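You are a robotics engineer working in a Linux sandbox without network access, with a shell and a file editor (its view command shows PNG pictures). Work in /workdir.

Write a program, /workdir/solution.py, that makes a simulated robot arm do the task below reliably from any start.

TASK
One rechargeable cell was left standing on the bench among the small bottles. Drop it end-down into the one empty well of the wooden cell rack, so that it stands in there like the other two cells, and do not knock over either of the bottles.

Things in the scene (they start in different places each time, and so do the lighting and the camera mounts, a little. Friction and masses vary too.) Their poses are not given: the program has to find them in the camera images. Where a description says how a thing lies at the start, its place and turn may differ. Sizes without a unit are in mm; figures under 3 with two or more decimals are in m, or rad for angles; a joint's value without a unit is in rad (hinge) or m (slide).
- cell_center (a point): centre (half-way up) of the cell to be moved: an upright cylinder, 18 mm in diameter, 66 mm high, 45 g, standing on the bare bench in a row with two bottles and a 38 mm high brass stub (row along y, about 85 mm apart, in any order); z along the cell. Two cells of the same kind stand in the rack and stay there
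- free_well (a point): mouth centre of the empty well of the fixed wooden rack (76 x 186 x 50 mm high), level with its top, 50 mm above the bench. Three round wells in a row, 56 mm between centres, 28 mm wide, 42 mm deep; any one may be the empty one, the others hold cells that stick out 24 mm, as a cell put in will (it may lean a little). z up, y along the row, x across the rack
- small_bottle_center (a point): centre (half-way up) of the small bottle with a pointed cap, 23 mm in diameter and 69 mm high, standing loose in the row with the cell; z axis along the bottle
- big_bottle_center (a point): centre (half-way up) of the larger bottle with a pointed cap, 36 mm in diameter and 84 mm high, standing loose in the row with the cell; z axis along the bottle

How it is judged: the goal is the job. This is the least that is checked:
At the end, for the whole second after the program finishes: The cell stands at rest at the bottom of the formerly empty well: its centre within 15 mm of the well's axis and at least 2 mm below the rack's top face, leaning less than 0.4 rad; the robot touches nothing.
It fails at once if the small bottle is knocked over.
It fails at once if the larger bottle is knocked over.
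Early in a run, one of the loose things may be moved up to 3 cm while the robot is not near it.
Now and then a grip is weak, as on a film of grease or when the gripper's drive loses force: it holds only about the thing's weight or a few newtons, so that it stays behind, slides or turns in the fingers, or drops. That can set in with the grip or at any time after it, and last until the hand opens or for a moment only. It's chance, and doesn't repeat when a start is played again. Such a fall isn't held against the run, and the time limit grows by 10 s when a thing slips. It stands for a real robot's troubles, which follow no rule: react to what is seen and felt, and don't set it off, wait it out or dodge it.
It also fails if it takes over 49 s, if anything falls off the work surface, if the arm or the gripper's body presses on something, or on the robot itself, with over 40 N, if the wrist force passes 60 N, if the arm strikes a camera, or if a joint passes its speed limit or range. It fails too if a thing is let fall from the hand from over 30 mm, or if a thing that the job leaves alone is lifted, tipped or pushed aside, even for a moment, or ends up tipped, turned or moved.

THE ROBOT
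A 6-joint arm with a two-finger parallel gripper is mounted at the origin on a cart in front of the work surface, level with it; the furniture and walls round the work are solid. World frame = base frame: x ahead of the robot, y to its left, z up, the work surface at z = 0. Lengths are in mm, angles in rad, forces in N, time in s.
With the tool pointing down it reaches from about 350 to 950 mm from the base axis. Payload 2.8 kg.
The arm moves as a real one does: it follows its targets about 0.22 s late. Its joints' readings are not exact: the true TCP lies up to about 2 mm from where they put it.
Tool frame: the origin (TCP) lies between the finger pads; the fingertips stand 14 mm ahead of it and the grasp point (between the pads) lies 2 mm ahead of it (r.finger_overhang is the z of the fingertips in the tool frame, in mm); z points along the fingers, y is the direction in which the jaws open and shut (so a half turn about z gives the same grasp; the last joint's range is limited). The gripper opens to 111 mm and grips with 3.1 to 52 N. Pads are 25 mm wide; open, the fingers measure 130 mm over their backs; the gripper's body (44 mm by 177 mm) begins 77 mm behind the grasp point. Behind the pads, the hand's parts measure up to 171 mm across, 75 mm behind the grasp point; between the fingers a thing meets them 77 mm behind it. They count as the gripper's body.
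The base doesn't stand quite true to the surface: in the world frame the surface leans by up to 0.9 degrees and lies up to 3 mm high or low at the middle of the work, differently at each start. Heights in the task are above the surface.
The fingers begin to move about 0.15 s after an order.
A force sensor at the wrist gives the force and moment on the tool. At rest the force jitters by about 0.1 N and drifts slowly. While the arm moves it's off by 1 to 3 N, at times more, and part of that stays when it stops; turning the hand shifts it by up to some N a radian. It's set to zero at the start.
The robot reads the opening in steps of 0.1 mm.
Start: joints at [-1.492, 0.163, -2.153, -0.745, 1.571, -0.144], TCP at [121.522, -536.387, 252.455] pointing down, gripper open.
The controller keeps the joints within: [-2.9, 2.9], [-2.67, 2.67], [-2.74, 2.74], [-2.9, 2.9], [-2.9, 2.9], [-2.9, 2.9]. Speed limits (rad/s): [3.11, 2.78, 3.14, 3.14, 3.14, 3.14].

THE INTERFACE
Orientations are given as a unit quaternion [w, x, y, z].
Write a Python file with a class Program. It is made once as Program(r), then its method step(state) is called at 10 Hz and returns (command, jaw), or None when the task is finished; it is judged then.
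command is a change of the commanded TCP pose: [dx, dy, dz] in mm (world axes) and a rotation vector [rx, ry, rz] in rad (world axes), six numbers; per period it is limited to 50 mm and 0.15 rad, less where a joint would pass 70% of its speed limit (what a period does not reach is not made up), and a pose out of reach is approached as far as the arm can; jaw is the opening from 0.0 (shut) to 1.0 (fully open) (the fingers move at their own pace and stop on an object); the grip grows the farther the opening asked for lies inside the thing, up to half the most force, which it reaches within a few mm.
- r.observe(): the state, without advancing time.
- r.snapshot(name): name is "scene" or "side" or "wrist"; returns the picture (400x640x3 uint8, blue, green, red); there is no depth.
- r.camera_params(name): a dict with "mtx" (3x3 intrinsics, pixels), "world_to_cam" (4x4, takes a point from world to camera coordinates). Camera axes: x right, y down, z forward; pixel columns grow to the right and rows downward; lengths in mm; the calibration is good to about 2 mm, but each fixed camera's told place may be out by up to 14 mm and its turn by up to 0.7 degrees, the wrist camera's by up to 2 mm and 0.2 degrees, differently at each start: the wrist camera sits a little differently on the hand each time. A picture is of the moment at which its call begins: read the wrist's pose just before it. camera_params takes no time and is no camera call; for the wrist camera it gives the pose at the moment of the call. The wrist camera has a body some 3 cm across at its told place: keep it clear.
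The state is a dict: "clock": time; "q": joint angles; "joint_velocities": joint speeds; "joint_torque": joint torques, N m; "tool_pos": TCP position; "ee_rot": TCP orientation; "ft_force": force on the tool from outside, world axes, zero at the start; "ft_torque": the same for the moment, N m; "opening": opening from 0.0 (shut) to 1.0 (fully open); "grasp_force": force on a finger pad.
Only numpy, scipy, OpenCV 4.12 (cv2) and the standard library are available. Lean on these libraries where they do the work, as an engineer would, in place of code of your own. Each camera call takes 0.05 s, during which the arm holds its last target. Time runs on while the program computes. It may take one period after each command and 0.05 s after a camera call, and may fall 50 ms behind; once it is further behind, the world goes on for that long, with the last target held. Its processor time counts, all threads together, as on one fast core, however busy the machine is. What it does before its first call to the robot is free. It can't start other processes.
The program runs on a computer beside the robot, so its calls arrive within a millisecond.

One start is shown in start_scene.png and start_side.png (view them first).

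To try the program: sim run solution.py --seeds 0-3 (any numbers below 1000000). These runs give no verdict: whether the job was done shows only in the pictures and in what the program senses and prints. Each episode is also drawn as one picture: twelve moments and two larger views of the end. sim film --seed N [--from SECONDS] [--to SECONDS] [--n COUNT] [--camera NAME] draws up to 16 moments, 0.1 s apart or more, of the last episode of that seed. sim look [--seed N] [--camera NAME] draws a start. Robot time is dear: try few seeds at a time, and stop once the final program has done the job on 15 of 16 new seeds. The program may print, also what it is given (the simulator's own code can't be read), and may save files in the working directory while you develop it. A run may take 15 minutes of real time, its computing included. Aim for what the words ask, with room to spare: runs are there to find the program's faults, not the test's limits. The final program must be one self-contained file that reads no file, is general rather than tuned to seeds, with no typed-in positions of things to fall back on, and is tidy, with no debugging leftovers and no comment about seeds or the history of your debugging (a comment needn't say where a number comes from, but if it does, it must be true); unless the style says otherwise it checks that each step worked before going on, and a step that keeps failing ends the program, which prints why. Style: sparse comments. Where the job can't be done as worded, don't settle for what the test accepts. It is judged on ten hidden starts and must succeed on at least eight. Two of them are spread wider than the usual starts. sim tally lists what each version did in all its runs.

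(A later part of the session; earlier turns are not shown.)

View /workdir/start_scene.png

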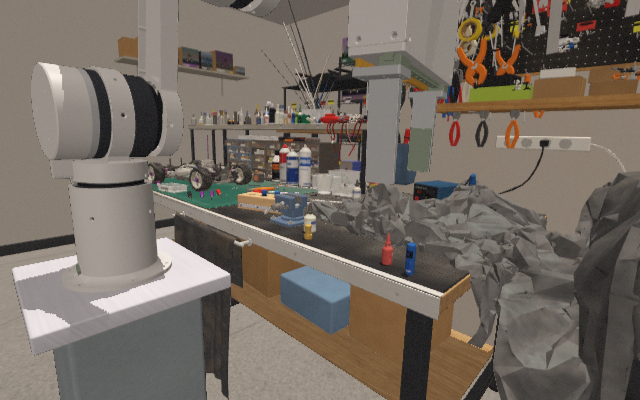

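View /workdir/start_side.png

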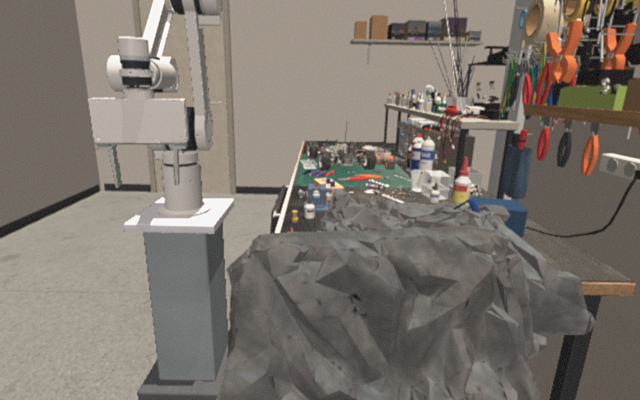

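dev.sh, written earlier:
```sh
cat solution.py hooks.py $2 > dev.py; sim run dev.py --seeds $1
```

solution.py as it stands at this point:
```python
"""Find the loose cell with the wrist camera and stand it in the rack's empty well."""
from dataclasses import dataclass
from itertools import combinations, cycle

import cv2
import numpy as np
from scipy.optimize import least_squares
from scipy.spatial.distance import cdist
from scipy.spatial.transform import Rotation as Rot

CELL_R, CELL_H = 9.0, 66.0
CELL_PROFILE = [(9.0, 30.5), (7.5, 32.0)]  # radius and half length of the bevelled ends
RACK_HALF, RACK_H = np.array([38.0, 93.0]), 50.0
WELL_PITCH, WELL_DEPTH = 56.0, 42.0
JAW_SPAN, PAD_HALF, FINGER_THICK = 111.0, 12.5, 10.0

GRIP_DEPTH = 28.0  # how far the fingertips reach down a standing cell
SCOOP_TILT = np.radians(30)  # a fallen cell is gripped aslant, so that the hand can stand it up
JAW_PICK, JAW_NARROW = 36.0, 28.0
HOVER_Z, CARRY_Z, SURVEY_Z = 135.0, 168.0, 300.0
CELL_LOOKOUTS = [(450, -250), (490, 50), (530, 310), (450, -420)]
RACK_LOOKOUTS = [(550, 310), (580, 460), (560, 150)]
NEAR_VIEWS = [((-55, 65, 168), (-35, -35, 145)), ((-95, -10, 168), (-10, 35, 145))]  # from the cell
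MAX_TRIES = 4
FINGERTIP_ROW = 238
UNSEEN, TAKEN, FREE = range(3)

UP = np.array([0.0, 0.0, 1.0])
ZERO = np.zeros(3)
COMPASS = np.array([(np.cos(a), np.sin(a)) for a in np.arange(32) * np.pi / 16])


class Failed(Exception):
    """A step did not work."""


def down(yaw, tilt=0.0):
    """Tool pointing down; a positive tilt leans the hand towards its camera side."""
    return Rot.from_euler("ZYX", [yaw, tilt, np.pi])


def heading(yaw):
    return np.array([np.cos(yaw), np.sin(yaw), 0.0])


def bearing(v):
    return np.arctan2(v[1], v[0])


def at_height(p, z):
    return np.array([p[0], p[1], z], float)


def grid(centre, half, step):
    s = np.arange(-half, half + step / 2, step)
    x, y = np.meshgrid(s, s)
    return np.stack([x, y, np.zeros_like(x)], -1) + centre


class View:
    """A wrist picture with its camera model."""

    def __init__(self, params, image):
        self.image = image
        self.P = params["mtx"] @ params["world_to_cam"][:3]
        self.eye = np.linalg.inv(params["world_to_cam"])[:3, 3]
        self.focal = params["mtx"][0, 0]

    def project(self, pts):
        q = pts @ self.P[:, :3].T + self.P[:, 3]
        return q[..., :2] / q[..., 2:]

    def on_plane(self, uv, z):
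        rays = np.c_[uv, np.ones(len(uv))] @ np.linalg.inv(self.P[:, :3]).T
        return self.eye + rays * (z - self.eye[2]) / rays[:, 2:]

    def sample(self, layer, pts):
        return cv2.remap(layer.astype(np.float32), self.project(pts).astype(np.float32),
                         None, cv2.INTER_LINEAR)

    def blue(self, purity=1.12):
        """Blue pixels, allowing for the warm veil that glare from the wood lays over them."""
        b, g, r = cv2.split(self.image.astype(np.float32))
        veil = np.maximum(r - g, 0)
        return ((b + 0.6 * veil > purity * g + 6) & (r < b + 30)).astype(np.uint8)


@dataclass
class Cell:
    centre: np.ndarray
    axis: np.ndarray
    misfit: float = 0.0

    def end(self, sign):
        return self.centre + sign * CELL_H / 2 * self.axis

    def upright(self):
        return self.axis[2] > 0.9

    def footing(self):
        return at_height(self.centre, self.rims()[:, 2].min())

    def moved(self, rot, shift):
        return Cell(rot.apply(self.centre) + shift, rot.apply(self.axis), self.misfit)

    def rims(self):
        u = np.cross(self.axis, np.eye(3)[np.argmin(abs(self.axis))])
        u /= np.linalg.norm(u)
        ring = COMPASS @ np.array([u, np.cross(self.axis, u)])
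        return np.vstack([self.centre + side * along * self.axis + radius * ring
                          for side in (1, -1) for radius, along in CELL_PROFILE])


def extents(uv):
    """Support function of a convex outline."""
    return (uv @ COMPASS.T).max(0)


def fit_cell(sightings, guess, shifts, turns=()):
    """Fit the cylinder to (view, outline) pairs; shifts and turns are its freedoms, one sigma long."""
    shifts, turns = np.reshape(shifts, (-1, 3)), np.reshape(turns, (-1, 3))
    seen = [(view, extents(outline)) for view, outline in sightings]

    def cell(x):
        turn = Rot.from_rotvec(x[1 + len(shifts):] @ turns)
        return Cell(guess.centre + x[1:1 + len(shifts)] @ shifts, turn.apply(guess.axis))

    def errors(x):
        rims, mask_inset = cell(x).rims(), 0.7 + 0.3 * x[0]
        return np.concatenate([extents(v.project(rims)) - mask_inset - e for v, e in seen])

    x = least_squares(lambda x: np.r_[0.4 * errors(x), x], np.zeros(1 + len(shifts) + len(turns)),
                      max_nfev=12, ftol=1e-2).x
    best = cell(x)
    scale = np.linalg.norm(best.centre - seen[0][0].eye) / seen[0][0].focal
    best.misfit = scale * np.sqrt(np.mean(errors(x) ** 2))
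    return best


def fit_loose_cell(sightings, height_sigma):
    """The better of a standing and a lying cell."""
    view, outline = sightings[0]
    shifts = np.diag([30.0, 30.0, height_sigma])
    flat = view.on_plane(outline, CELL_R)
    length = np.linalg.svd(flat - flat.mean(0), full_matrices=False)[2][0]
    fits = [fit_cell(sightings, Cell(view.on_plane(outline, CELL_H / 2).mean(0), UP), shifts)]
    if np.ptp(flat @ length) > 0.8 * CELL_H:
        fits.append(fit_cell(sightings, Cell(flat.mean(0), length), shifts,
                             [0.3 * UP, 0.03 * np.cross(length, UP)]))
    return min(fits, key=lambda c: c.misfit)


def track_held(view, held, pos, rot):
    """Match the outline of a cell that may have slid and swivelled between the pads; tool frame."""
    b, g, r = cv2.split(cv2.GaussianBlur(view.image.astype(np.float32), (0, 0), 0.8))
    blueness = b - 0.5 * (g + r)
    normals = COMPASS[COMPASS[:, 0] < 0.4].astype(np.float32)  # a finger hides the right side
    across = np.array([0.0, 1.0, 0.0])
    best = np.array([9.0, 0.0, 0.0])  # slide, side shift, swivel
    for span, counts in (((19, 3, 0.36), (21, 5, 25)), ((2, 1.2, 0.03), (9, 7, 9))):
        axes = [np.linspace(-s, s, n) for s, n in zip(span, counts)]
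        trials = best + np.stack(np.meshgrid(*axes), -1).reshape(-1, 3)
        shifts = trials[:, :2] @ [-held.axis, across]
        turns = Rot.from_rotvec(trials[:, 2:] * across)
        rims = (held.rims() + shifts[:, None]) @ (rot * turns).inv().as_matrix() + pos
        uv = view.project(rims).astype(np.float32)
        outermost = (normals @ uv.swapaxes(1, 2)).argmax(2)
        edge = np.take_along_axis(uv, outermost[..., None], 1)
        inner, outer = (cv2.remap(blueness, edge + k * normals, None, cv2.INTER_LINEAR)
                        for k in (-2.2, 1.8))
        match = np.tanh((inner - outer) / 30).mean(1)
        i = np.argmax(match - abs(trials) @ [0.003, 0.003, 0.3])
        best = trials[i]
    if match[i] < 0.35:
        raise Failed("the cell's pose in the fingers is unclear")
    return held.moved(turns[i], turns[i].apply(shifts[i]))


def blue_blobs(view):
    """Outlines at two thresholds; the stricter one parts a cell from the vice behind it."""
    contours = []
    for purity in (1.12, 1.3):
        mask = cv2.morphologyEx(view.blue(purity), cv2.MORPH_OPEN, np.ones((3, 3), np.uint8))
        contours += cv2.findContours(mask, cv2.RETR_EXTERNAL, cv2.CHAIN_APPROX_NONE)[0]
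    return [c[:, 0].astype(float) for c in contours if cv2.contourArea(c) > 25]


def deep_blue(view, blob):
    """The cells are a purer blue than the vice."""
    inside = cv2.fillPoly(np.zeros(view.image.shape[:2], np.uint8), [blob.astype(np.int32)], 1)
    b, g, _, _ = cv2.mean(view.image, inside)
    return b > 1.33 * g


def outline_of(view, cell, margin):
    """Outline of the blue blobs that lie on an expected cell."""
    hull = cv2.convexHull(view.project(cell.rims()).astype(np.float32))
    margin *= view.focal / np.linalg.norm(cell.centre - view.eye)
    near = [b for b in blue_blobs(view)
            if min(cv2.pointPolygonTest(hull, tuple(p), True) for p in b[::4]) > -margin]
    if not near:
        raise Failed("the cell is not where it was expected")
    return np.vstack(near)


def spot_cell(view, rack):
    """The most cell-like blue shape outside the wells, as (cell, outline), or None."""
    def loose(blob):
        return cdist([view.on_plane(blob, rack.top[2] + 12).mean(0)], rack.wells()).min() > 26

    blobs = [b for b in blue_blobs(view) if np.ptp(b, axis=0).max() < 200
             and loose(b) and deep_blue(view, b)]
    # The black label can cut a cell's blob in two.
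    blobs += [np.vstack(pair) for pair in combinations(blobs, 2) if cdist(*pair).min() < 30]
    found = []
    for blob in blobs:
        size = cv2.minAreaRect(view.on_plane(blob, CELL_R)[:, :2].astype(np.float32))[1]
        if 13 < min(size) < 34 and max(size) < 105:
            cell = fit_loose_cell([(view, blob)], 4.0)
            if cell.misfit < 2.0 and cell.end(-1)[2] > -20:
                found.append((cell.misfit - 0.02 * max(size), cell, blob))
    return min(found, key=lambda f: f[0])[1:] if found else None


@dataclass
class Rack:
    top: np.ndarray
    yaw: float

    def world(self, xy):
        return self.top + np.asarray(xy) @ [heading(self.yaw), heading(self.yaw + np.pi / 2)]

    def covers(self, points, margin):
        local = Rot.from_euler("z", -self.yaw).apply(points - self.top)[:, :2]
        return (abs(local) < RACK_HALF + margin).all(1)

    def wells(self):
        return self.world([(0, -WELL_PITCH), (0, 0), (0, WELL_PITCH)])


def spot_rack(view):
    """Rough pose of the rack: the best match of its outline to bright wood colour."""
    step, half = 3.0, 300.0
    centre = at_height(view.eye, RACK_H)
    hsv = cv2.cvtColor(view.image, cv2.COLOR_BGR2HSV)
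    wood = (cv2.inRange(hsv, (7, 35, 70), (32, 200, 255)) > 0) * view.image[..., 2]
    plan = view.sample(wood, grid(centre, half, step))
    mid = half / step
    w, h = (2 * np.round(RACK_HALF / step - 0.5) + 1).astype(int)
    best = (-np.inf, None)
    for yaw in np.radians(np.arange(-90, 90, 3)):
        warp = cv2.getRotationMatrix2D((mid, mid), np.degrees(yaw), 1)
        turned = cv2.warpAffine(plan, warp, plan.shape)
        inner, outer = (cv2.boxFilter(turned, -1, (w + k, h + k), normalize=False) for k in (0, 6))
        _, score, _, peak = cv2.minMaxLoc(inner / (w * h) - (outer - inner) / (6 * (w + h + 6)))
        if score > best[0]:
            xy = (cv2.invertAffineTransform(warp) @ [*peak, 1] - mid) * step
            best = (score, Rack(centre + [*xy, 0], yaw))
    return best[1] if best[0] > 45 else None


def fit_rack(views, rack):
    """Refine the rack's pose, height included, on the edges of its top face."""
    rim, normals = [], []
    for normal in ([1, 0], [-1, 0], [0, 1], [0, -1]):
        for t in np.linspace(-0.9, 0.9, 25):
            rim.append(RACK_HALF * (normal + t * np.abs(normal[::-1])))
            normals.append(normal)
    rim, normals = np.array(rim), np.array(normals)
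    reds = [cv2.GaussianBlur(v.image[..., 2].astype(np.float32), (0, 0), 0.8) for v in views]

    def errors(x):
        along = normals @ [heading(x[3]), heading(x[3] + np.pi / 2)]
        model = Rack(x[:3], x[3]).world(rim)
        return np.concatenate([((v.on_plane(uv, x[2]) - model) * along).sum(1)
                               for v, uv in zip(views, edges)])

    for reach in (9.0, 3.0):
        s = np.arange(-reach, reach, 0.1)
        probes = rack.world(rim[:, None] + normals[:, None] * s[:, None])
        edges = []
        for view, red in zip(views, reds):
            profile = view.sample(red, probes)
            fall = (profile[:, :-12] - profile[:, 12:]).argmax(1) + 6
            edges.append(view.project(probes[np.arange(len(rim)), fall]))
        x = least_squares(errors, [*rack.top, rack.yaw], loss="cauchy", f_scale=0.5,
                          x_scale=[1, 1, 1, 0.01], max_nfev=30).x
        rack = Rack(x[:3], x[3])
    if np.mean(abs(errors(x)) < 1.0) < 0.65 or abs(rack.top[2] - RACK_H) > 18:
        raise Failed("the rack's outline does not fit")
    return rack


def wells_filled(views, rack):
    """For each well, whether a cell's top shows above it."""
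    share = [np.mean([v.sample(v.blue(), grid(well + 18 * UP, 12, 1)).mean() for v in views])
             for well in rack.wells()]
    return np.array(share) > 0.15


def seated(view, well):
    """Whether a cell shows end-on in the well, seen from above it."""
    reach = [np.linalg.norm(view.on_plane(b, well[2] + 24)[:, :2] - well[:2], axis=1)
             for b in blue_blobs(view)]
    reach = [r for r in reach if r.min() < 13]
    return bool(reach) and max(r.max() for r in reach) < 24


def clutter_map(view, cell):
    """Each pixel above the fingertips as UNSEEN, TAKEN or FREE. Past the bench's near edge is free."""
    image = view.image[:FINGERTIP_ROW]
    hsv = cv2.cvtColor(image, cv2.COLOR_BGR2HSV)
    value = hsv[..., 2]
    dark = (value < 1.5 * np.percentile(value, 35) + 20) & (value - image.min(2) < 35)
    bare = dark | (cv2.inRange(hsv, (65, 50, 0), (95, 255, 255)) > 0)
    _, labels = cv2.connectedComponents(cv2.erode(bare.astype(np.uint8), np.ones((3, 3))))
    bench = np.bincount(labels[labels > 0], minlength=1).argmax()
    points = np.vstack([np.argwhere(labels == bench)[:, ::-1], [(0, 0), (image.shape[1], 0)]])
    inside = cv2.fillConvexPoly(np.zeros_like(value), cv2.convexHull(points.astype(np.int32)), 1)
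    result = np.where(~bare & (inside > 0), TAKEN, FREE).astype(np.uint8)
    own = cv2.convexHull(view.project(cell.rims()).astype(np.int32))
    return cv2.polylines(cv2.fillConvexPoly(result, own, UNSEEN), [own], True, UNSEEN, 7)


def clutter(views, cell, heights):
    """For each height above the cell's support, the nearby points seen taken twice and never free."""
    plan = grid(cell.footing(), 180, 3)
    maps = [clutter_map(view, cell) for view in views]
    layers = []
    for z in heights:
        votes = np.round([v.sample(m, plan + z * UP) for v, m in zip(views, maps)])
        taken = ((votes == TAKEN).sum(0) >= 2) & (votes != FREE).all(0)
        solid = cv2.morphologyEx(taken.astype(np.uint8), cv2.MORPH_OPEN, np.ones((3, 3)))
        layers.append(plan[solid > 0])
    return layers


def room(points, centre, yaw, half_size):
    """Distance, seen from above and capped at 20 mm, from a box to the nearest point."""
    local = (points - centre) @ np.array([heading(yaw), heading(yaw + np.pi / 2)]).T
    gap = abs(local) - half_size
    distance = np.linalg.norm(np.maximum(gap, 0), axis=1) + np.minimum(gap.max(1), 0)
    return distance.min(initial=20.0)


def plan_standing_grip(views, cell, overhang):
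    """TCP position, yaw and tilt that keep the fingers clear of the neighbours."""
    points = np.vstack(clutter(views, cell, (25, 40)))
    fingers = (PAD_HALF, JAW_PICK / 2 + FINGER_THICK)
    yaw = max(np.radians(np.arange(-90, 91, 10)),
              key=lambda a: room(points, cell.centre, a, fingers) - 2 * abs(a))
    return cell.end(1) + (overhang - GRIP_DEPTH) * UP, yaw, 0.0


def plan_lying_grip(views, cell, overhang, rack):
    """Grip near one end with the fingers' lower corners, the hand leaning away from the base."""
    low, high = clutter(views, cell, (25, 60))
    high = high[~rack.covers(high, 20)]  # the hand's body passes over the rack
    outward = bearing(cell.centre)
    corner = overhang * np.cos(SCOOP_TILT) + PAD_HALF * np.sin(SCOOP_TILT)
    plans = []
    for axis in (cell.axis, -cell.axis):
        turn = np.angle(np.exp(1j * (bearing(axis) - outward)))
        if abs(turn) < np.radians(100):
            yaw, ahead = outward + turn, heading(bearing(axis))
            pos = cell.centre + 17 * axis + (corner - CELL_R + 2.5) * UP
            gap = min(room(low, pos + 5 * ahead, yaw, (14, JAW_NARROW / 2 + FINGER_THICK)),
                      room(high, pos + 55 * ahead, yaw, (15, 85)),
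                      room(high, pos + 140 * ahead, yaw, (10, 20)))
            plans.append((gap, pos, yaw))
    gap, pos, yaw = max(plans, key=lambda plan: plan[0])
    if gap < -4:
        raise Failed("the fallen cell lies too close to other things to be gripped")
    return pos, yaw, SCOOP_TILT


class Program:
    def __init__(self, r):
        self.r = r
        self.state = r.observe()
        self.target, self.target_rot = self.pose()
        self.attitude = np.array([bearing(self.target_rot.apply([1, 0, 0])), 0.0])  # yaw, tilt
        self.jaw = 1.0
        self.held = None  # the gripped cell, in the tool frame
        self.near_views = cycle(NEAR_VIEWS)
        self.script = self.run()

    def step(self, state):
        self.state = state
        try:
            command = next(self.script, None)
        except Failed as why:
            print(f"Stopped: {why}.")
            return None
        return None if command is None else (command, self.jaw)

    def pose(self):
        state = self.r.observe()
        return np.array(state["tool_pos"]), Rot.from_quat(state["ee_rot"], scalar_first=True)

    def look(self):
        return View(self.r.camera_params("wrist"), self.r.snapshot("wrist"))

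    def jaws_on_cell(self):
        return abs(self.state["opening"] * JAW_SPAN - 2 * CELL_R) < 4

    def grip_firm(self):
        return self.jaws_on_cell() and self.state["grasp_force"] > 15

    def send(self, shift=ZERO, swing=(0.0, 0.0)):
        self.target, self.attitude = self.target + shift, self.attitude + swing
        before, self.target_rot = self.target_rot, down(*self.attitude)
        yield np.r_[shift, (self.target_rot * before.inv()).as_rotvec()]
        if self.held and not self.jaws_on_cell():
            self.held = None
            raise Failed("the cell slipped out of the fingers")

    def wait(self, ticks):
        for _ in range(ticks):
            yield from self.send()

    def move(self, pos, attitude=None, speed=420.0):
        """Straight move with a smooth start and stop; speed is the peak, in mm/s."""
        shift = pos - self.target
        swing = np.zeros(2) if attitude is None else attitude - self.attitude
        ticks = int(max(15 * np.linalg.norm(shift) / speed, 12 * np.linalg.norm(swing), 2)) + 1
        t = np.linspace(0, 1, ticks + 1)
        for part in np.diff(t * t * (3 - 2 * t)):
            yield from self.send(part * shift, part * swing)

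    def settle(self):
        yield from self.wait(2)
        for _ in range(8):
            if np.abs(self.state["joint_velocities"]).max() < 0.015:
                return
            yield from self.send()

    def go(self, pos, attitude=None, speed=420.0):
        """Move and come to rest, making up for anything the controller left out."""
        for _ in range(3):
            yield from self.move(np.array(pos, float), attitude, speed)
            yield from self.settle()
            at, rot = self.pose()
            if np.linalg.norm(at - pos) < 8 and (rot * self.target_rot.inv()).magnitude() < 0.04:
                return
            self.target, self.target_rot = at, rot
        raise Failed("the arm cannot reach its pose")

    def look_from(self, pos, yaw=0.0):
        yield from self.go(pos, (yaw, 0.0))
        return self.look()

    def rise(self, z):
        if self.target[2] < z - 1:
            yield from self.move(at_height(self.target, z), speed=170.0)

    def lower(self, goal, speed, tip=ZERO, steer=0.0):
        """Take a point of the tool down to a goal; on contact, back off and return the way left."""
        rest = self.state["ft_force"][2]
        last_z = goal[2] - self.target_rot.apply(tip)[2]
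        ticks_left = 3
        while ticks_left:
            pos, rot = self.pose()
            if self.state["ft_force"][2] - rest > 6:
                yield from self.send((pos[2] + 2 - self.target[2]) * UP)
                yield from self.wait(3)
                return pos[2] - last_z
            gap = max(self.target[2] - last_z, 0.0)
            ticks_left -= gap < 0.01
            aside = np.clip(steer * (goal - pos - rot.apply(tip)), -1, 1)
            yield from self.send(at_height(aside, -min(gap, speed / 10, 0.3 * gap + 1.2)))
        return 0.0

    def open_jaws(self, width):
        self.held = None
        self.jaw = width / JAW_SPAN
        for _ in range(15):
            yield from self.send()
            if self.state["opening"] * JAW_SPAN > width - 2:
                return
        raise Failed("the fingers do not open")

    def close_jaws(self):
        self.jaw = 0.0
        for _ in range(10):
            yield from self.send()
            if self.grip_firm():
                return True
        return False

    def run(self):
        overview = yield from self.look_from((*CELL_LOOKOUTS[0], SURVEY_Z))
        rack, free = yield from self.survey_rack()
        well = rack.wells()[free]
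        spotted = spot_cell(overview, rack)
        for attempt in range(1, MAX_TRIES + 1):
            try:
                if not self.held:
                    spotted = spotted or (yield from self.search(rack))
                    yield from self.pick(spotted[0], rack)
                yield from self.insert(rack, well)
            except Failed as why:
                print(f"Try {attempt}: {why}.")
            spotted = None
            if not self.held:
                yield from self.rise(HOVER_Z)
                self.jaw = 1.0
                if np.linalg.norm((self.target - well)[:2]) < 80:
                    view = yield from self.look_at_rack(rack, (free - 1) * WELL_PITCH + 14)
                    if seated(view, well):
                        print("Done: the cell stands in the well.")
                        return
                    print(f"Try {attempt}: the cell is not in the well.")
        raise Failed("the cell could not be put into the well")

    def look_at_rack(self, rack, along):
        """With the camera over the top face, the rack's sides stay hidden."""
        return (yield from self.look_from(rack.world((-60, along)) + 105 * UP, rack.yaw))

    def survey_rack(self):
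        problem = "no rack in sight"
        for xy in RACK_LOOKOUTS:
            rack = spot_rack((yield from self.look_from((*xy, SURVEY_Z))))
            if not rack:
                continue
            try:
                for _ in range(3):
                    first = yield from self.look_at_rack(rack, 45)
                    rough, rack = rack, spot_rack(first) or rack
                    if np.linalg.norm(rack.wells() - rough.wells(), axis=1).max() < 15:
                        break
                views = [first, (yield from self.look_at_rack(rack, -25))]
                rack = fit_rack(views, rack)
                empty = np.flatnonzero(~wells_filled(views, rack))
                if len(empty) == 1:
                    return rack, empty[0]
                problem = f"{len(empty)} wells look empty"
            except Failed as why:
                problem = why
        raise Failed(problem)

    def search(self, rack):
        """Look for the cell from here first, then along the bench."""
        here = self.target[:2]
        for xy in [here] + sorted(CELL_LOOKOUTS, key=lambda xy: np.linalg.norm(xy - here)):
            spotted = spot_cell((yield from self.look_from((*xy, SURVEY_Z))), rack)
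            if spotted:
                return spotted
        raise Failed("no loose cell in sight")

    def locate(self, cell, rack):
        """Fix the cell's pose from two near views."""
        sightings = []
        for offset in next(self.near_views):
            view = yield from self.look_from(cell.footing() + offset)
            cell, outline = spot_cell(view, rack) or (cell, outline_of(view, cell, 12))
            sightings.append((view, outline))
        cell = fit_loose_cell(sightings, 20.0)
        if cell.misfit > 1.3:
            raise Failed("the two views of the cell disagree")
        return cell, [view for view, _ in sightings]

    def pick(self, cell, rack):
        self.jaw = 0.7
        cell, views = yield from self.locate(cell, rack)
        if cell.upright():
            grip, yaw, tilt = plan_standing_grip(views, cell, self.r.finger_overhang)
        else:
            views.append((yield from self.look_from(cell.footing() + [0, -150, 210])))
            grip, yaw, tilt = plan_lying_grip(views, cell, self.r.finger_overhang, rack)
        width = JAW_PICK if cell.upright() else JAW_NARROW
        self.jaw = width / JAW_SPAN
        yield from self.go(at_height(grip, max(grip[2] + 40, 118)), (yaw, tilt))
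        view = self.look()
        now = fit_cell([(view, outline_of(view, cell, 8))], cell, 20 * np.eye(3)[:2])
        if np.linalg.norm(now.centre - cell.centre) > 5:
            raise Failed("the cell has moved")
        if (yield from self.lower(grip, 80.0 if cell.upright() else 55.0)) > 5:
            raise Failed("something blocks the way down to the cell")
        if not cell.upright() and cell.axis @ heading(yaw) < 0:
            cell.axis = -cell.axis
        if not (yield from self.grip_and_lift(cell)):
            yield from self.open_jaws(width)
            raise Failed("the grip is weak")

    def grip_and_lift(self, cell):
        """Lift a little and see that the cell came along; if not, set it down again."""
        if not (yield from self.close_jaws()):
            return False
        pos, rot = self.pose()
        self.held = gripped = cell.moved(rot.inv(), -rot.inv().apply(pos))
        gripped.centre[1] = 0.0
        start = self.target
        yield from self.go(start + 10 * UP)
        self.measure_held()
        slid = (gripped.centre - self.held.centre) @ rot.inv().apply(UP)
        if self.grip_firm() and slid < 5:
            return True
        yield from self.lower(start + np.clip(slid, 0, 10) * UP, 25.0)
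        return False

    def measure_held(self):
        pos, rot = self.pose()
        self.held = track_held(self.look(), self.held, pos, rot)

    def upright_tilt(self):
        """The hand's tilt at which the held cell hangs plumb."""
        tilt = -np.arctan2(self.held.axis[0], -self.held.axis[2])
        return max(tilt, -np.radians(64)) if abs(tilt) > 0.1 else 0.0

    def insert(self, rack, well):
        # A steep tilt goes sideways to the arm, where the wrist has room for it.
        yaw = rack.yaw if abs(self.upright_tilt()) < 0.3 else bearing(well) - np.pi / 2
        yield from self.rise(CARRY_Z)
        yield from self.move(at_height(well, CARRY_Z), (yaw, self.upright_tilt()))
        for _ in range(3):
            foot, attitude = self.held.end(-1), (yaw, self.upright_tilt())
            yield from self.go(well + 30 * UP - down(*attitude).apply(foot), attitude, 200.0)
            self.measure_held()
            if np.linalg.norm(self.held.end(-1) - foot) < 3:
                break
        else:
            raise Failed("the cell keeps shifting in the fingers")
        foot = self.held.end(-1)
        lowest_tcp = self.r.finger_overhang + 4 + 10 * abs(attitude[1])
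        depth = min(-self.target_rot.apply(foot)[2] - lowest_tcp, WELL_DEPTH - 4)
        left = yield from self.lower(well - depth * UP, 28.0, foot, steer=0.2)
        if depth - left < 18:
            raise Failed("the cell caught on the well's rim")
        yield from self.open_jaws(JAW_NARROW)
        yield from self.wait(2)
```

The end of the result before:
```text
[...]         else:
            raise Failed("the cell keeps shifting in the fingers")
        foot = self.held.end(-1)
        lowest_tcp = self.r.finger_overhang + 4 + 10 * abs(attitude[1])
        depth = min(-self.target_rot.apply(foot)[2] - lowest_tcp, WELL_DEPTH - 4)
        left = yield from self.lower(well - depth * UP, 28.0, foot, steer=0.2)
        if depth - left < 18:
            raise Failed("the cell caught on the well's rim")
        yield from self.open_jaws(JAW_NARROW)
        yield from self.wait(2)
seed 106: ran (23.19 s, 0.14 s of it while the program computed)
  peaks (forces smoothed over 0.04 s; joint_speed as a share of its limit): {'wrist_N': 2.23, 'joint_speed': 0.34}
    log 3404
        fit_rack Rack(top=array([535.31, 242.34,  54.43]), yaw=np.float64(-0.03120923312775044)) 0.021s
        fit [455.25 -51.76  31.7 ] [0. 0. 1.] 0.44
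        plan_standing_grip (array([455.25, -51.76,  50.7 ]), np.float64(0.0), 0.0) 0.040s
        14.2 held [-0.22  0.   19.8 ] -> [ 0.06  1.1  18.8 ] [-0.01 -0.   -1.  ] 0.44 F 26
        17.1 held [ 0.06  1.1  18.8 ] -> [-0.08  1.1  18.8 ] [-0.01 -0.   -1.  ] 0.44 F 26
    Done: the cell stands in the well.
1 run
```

```bash
cd /workdir; python3 - <<'E'
s=open('solution.py').read()
s=s.replace('''def clutter(views, cell, heights):
    """For each height above the cell's support, the nearby points seen taken twice and never free."""''','''def clutter(views, cell, heights, witnesses):
    """For each height above the cell's support, the nearby points seen taken and never free."""''')
s=s.replace("sum(0) >= 2)","sum(0) >= witnesses)").replace("(25, 40)))","(25, 40), witnesses=1))").replace("(25, 60))","(25, 60), witnesses=2)")
s=s.replace("FINGERTIP_ROW = 238","FINGERTIP_ROW = 238  # the fingers show only below this picture row")
s=s.replace("CELL_LOOKOUTS = [","# Hand positions from which the camera sweeps the bench.\nCELL_LOOKOUTS = [")
open('solution.py','w').write(s)
E
sim run solution.py --seeds 200-207 | grep -v "printed"
```

```text
seed 200: ran (24.6 s)
  peaks (forces smoothed over 0.04 s; joint_speed as a share of its limit): {'wrist_N': 1.49, 'joint_speed': 0.35}
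    Done: the cell stands in the well.
seed 201: ran (25.1 s)
  peaks (forces smoothed over 0.04 s; joint_speed as a share of its limit): {'wrist_N': 2.85, 'joint_speed': 0.41}
    Done: the cell stands in the well.
seed 202: ran (23.6 s)
  peaks (forces smoothed over 0.04 s; joint_speed as a share of its limit): {'wrist_N': 1.5, 'joint_speed': 0.31}
    Done: the cell stands in the well.
seed 203: ran (22.5 s)
  peaks (forces smoothed over 0.04 s; joint_speed as a share of its limit): {'wrist_N': 2.25, 'joint_speed': 0.35}
    Done: the cell stands in the well.
seed 204: ran (23.6 s)
  peaks (forces smoothed over 0.04 s; joint_speed as a share of its limit): {'wrist_N': 2.07, 'joint_speed': 0.56}
    Done: the cell stands in the well.
seed 205: ran (23.75 s, 0.05 s of it while the program computed)
  peaks (forces smoothed over 0.04 s; joint_speed as a share of its limit): {'wrist_N': 1.4, 'joint_speed': 0.51}
    Done: the cell stands in the well.
seed 206: ran (24.8 s)
  peaks (forces smoothed over 0.04 s; joint_speed as a share of its limit): {'wrist_N': 1.42, 'joint_speed': 0.36}
    Done: the cell stands in the well.
seed 207: ran (23.7 s)
  peaks (forces smoothed over 0.04 s; joint_speed as a share of its limit): {'wrist_N': 1.5, 'joint_speed': 0.33}
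    Done: the cell stands in the well.
seed 200 drawn, picture: /workdir/pics/film_35_200.png
seed 201 drawn, picture: /workdir/pics/film_35_201.png
seed 202 drawn, picture: /workdir/pics/film_35_202.png
seed 203 drawn, picture: /workdir/pics/film_35_203.png
seed 204 drawn, picture: /workdir/pics/film_35_204.png
seed 205 drawn, picture: /workdir/pics/film_35_205.png
seed 206 drawn, picture: /workdir/pics/film_35_206.png
seed 207 drawn, picture: /workdir/pics/film_35_207.png
8 run
```

```bash
cd /workdir; sim run solution.py --seeds 208-215 | grep -v "printed\|drawn"; python3 - <<'E'
import cv2,glob,numpy as np
A=[];B=[]
for s in range(200,216):
    im=cv2.imread(glob.glob(f'pics/film_*_{s}.png')[0])
    A.append(cv2.putText(im[700:900,100:560].copy(),str(s),(5,20),0,.7,(0,255,255),2))
    f=lambda x:cv2.resize(x[95:175,110:250],(448,256),interpolation=cv2.INTER_CUBIC)
    B.append(cv2.putText(f(im[450:675,900:1200]),str(s),(5,20),0,.7,(0,255,255),2))
for n,L in (('m',A),('m0',B)): cv2.imwrite(n+'.png',np.vstack([np.hstack(L[i:i+4]) for i in range(0,16,4)]))
E
```

View /workdir/m.png

View /workdir/m0.png

```text
seed 208: ran (24.0 s)
  peaks (forces smoothed over 0.04 s; joint_speed as a share of its limit): {'wrist_N': 2.77, 'joint_speed': 0.31}
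    Done: the cell stands in the well.
seed 209: ran (23.8 s)
  peaks (forces smoothed over 0.04 s; joint_speed as a share of its limit): {'wrist_N': 1.44, 'joint_speed': 0.44}
    Done: the cell stands in the well.
seed 210: ran (25.6 s)
  peaks (forces smoothed over 0.04 s; joint_speed as a share of its limit): {'wrist_N': 1.6, 'joint_speed': 0.41}
    Done: the cell stands in the well.
seed 211: ran (22.3 s)
  peaks (forces smoothed over 0.04 s; joint_speed as a share of its limit): {'wrist_N': 2.27, 'joint_speed': 0.36}
    Done: the cell stands in the well.
seed 212: ran (23.2 s)
  peaks (forces smoothed over 0.04 s; joint_speed as a share of its limit): {'wrist_N': 1.46, 'joint_speed': 0.4}
    Done: the cell stands in the well.
seed 213: ran (24.4 s)
  peaks (forces smoothed over 0.04 s; joint_speed as a share of its limit): {'wrist_N': 1.74, 'joint_speed': 0.34}
    Done: the cell stands in the well.
seed 214: ran (23.3 s)
  peaks (forces smoothed over 0.04 s; joint_speed as a share of its limit): {'wrist_N': 1.9, 'joint_speed': 0.34}
    Done: the cell stands in the well.
seed 215: ran (24.3 s)
  peaks (forces smoothed over 0.04 s; joint_speed as a share of its limit): {'wrist_N': 1.43, 'joint_speed': 0.38}
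    Done: the cell stands in the well.
8 run
```

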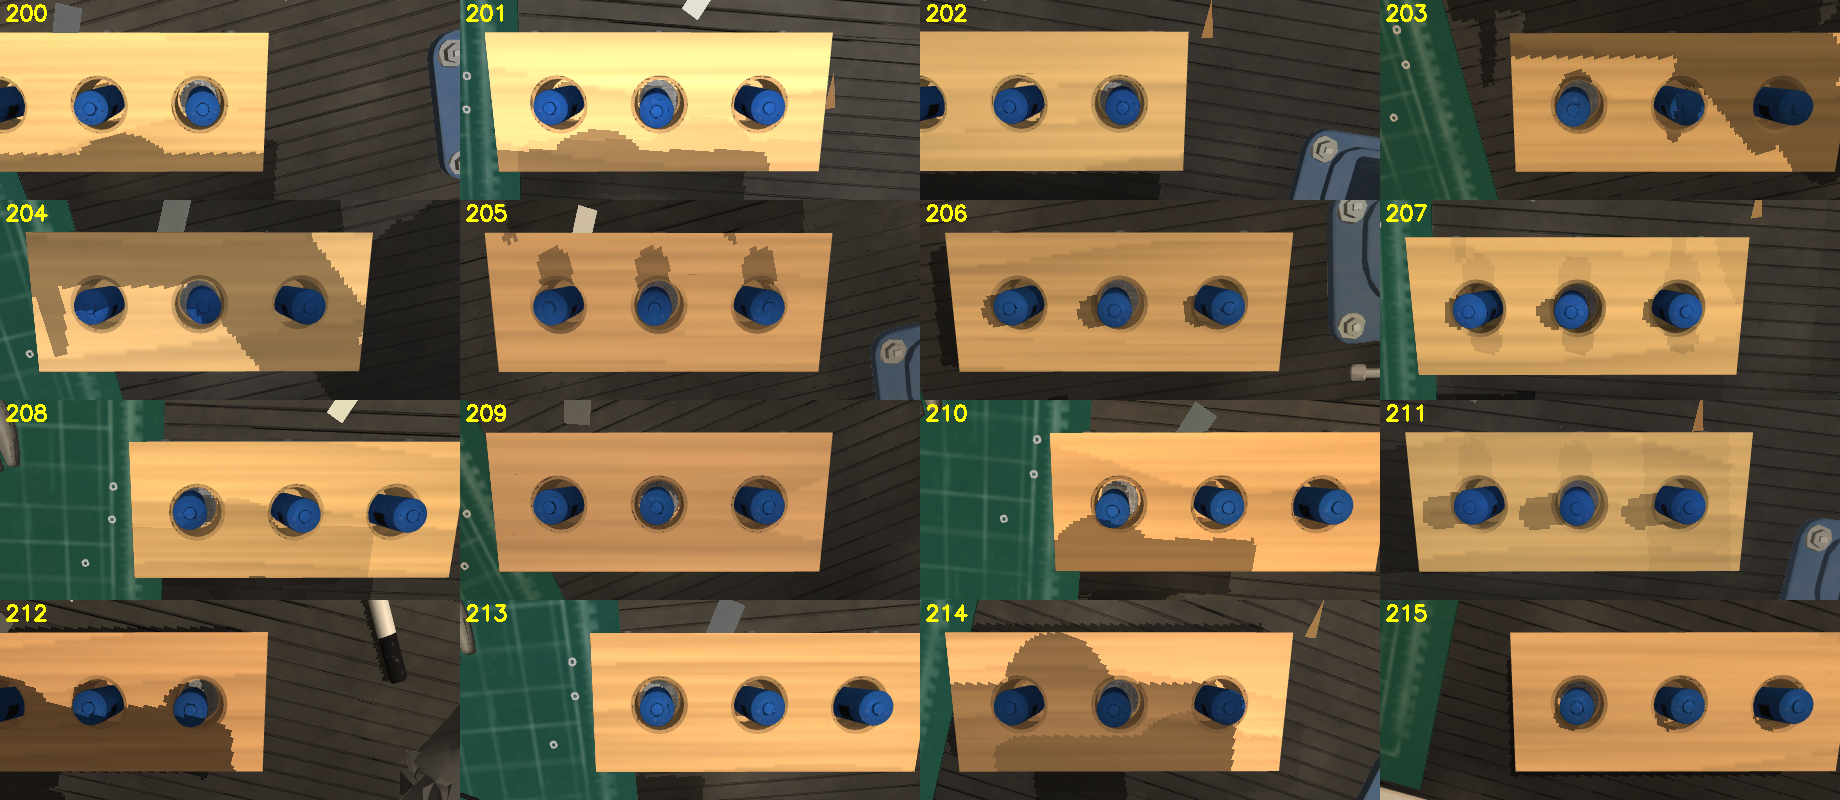

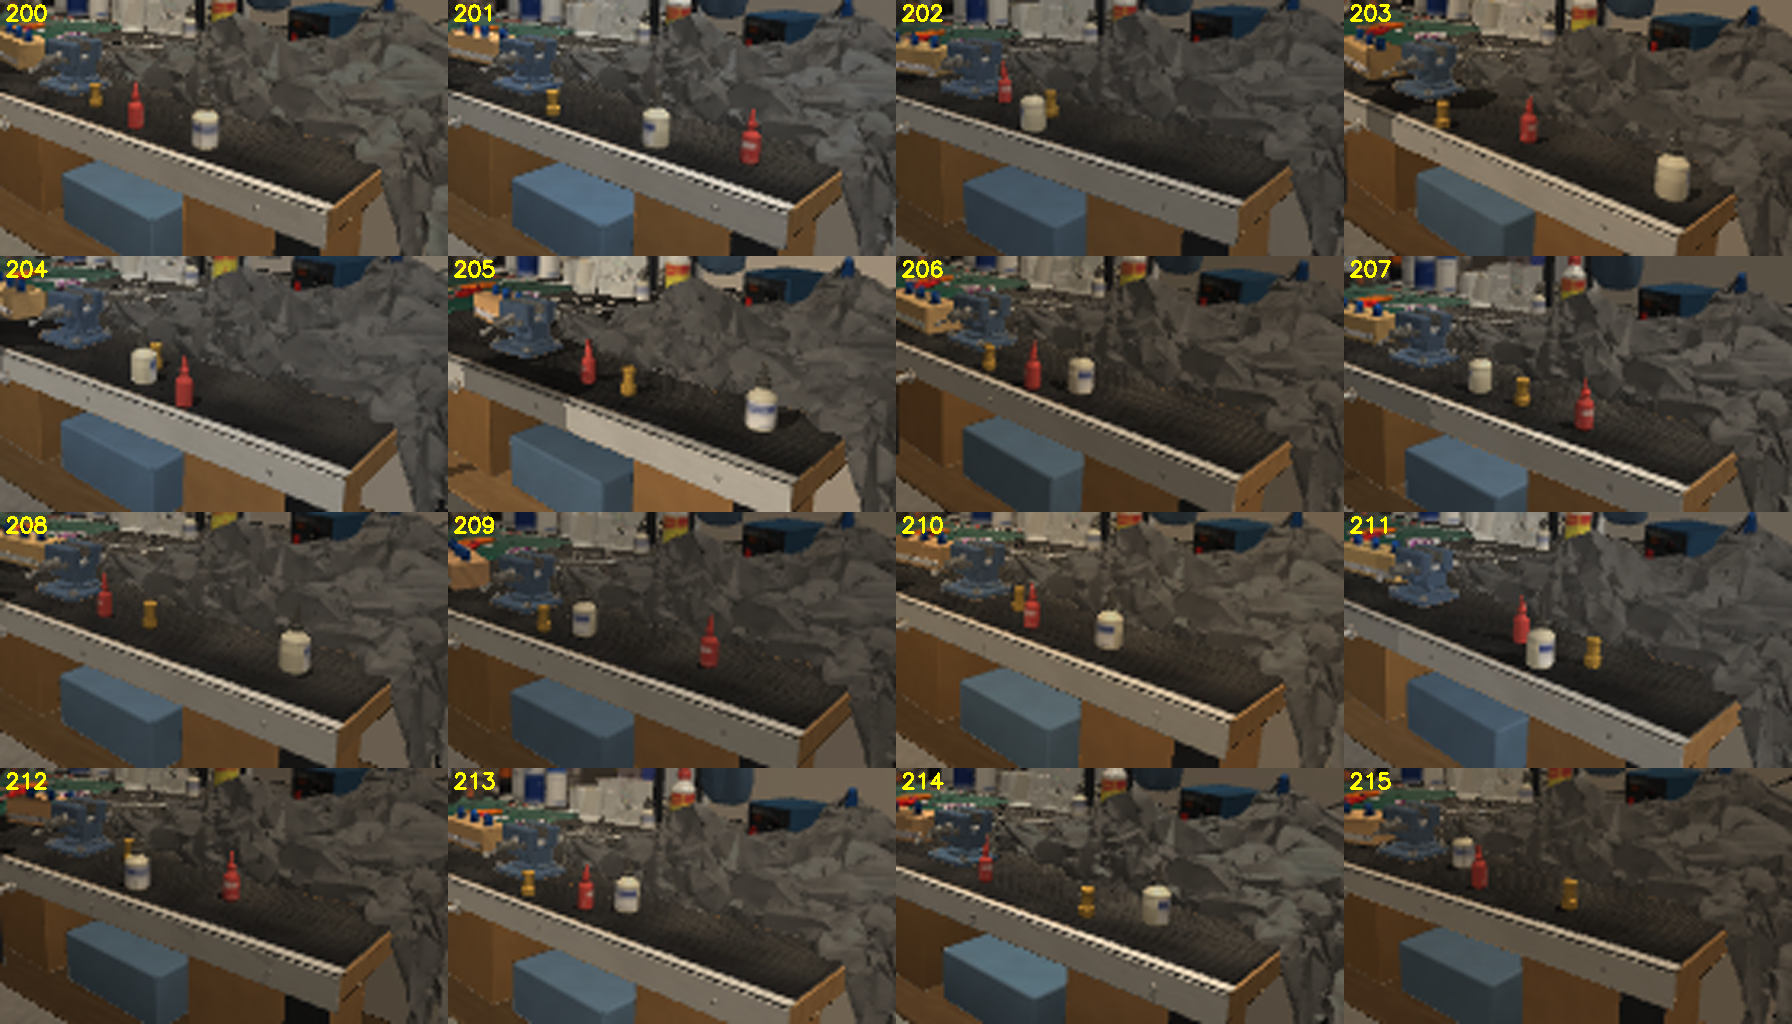

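```bash
cd /workdir; sim tally; rm -rf a.py b.py p0* p1.py dev.py dev.sh drop*.py hooks.py show.py trace_.py v2.py m*.png d __pycache__; ls
```

```text
versions 1-2: 3 runs
version 3, dev.py: 4 runs, on seeds 0-3; peak wrist force 51 N, highest fall 678 mm, largest shift of a thing to be left alone 0 mm
version 4, dev.py: 4 runs, on seeds 2-5; peak wrist force 5 N, highest fall 5 mm, largest shift of a thing to be left alone 0 mm
version 5, dev.py: 1 runs, on seeds 1; peak wrist force 0 N, highest fall 0 mm, largest shift of a thing to be left alone 0 mm
version 6, dev.py: 1 runs, on seeds 4; peak wrist force 0 N, highest fall 0 mm, largest shift of a thing to be left alone 0 mm
version 7, dev.py: 1 runs, on seeds 1; peak wrist force 29 N, highest fall 93 mm, largest shift of a thing to be left alone 0 mm
version 8, dev.py: 1 runs, on seeds 4; peak wrist force 2 N, highest fall 45 mm, largest shift of a thing to be left alone 1 mm
version 9, dev.py: 1 runs, on seeds 4; peak wrist force 2 N, highest fall 45 mm, largest shift of a thing to be left alone 1 mm
version 10, dev.py: 1 runs, on seeds 1; peak wrist force 6 N, highest fall 93 mm, largest shift of a thing to be left alone 0 mm
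version 11, dev.py: 1 runs, on seeds 4; peak wrist force 9 N, highest fall 45 mm, largest shift of a thing to be left alone 1 mm
version 12, dev.py: 8 runs, on seeds 100-107; peak wrist force 2 N, highest fall 4 mm, largest shift of a thing to be left alone 0 mm
version 13, dev.py: 1 runs, on seeds 106; peak wrist force 2 N, highest fall 3 mm, largest shift of a thing to be left alone 0 mm
version 14, solution.py as it stands: 16 runs, on seeds 200-215; peak wrist force 3 N, highest fall 3 mm, largest shift of a thing to be left alone 0 mm
pics
solution.py
start_scene.png
start_side.png
```

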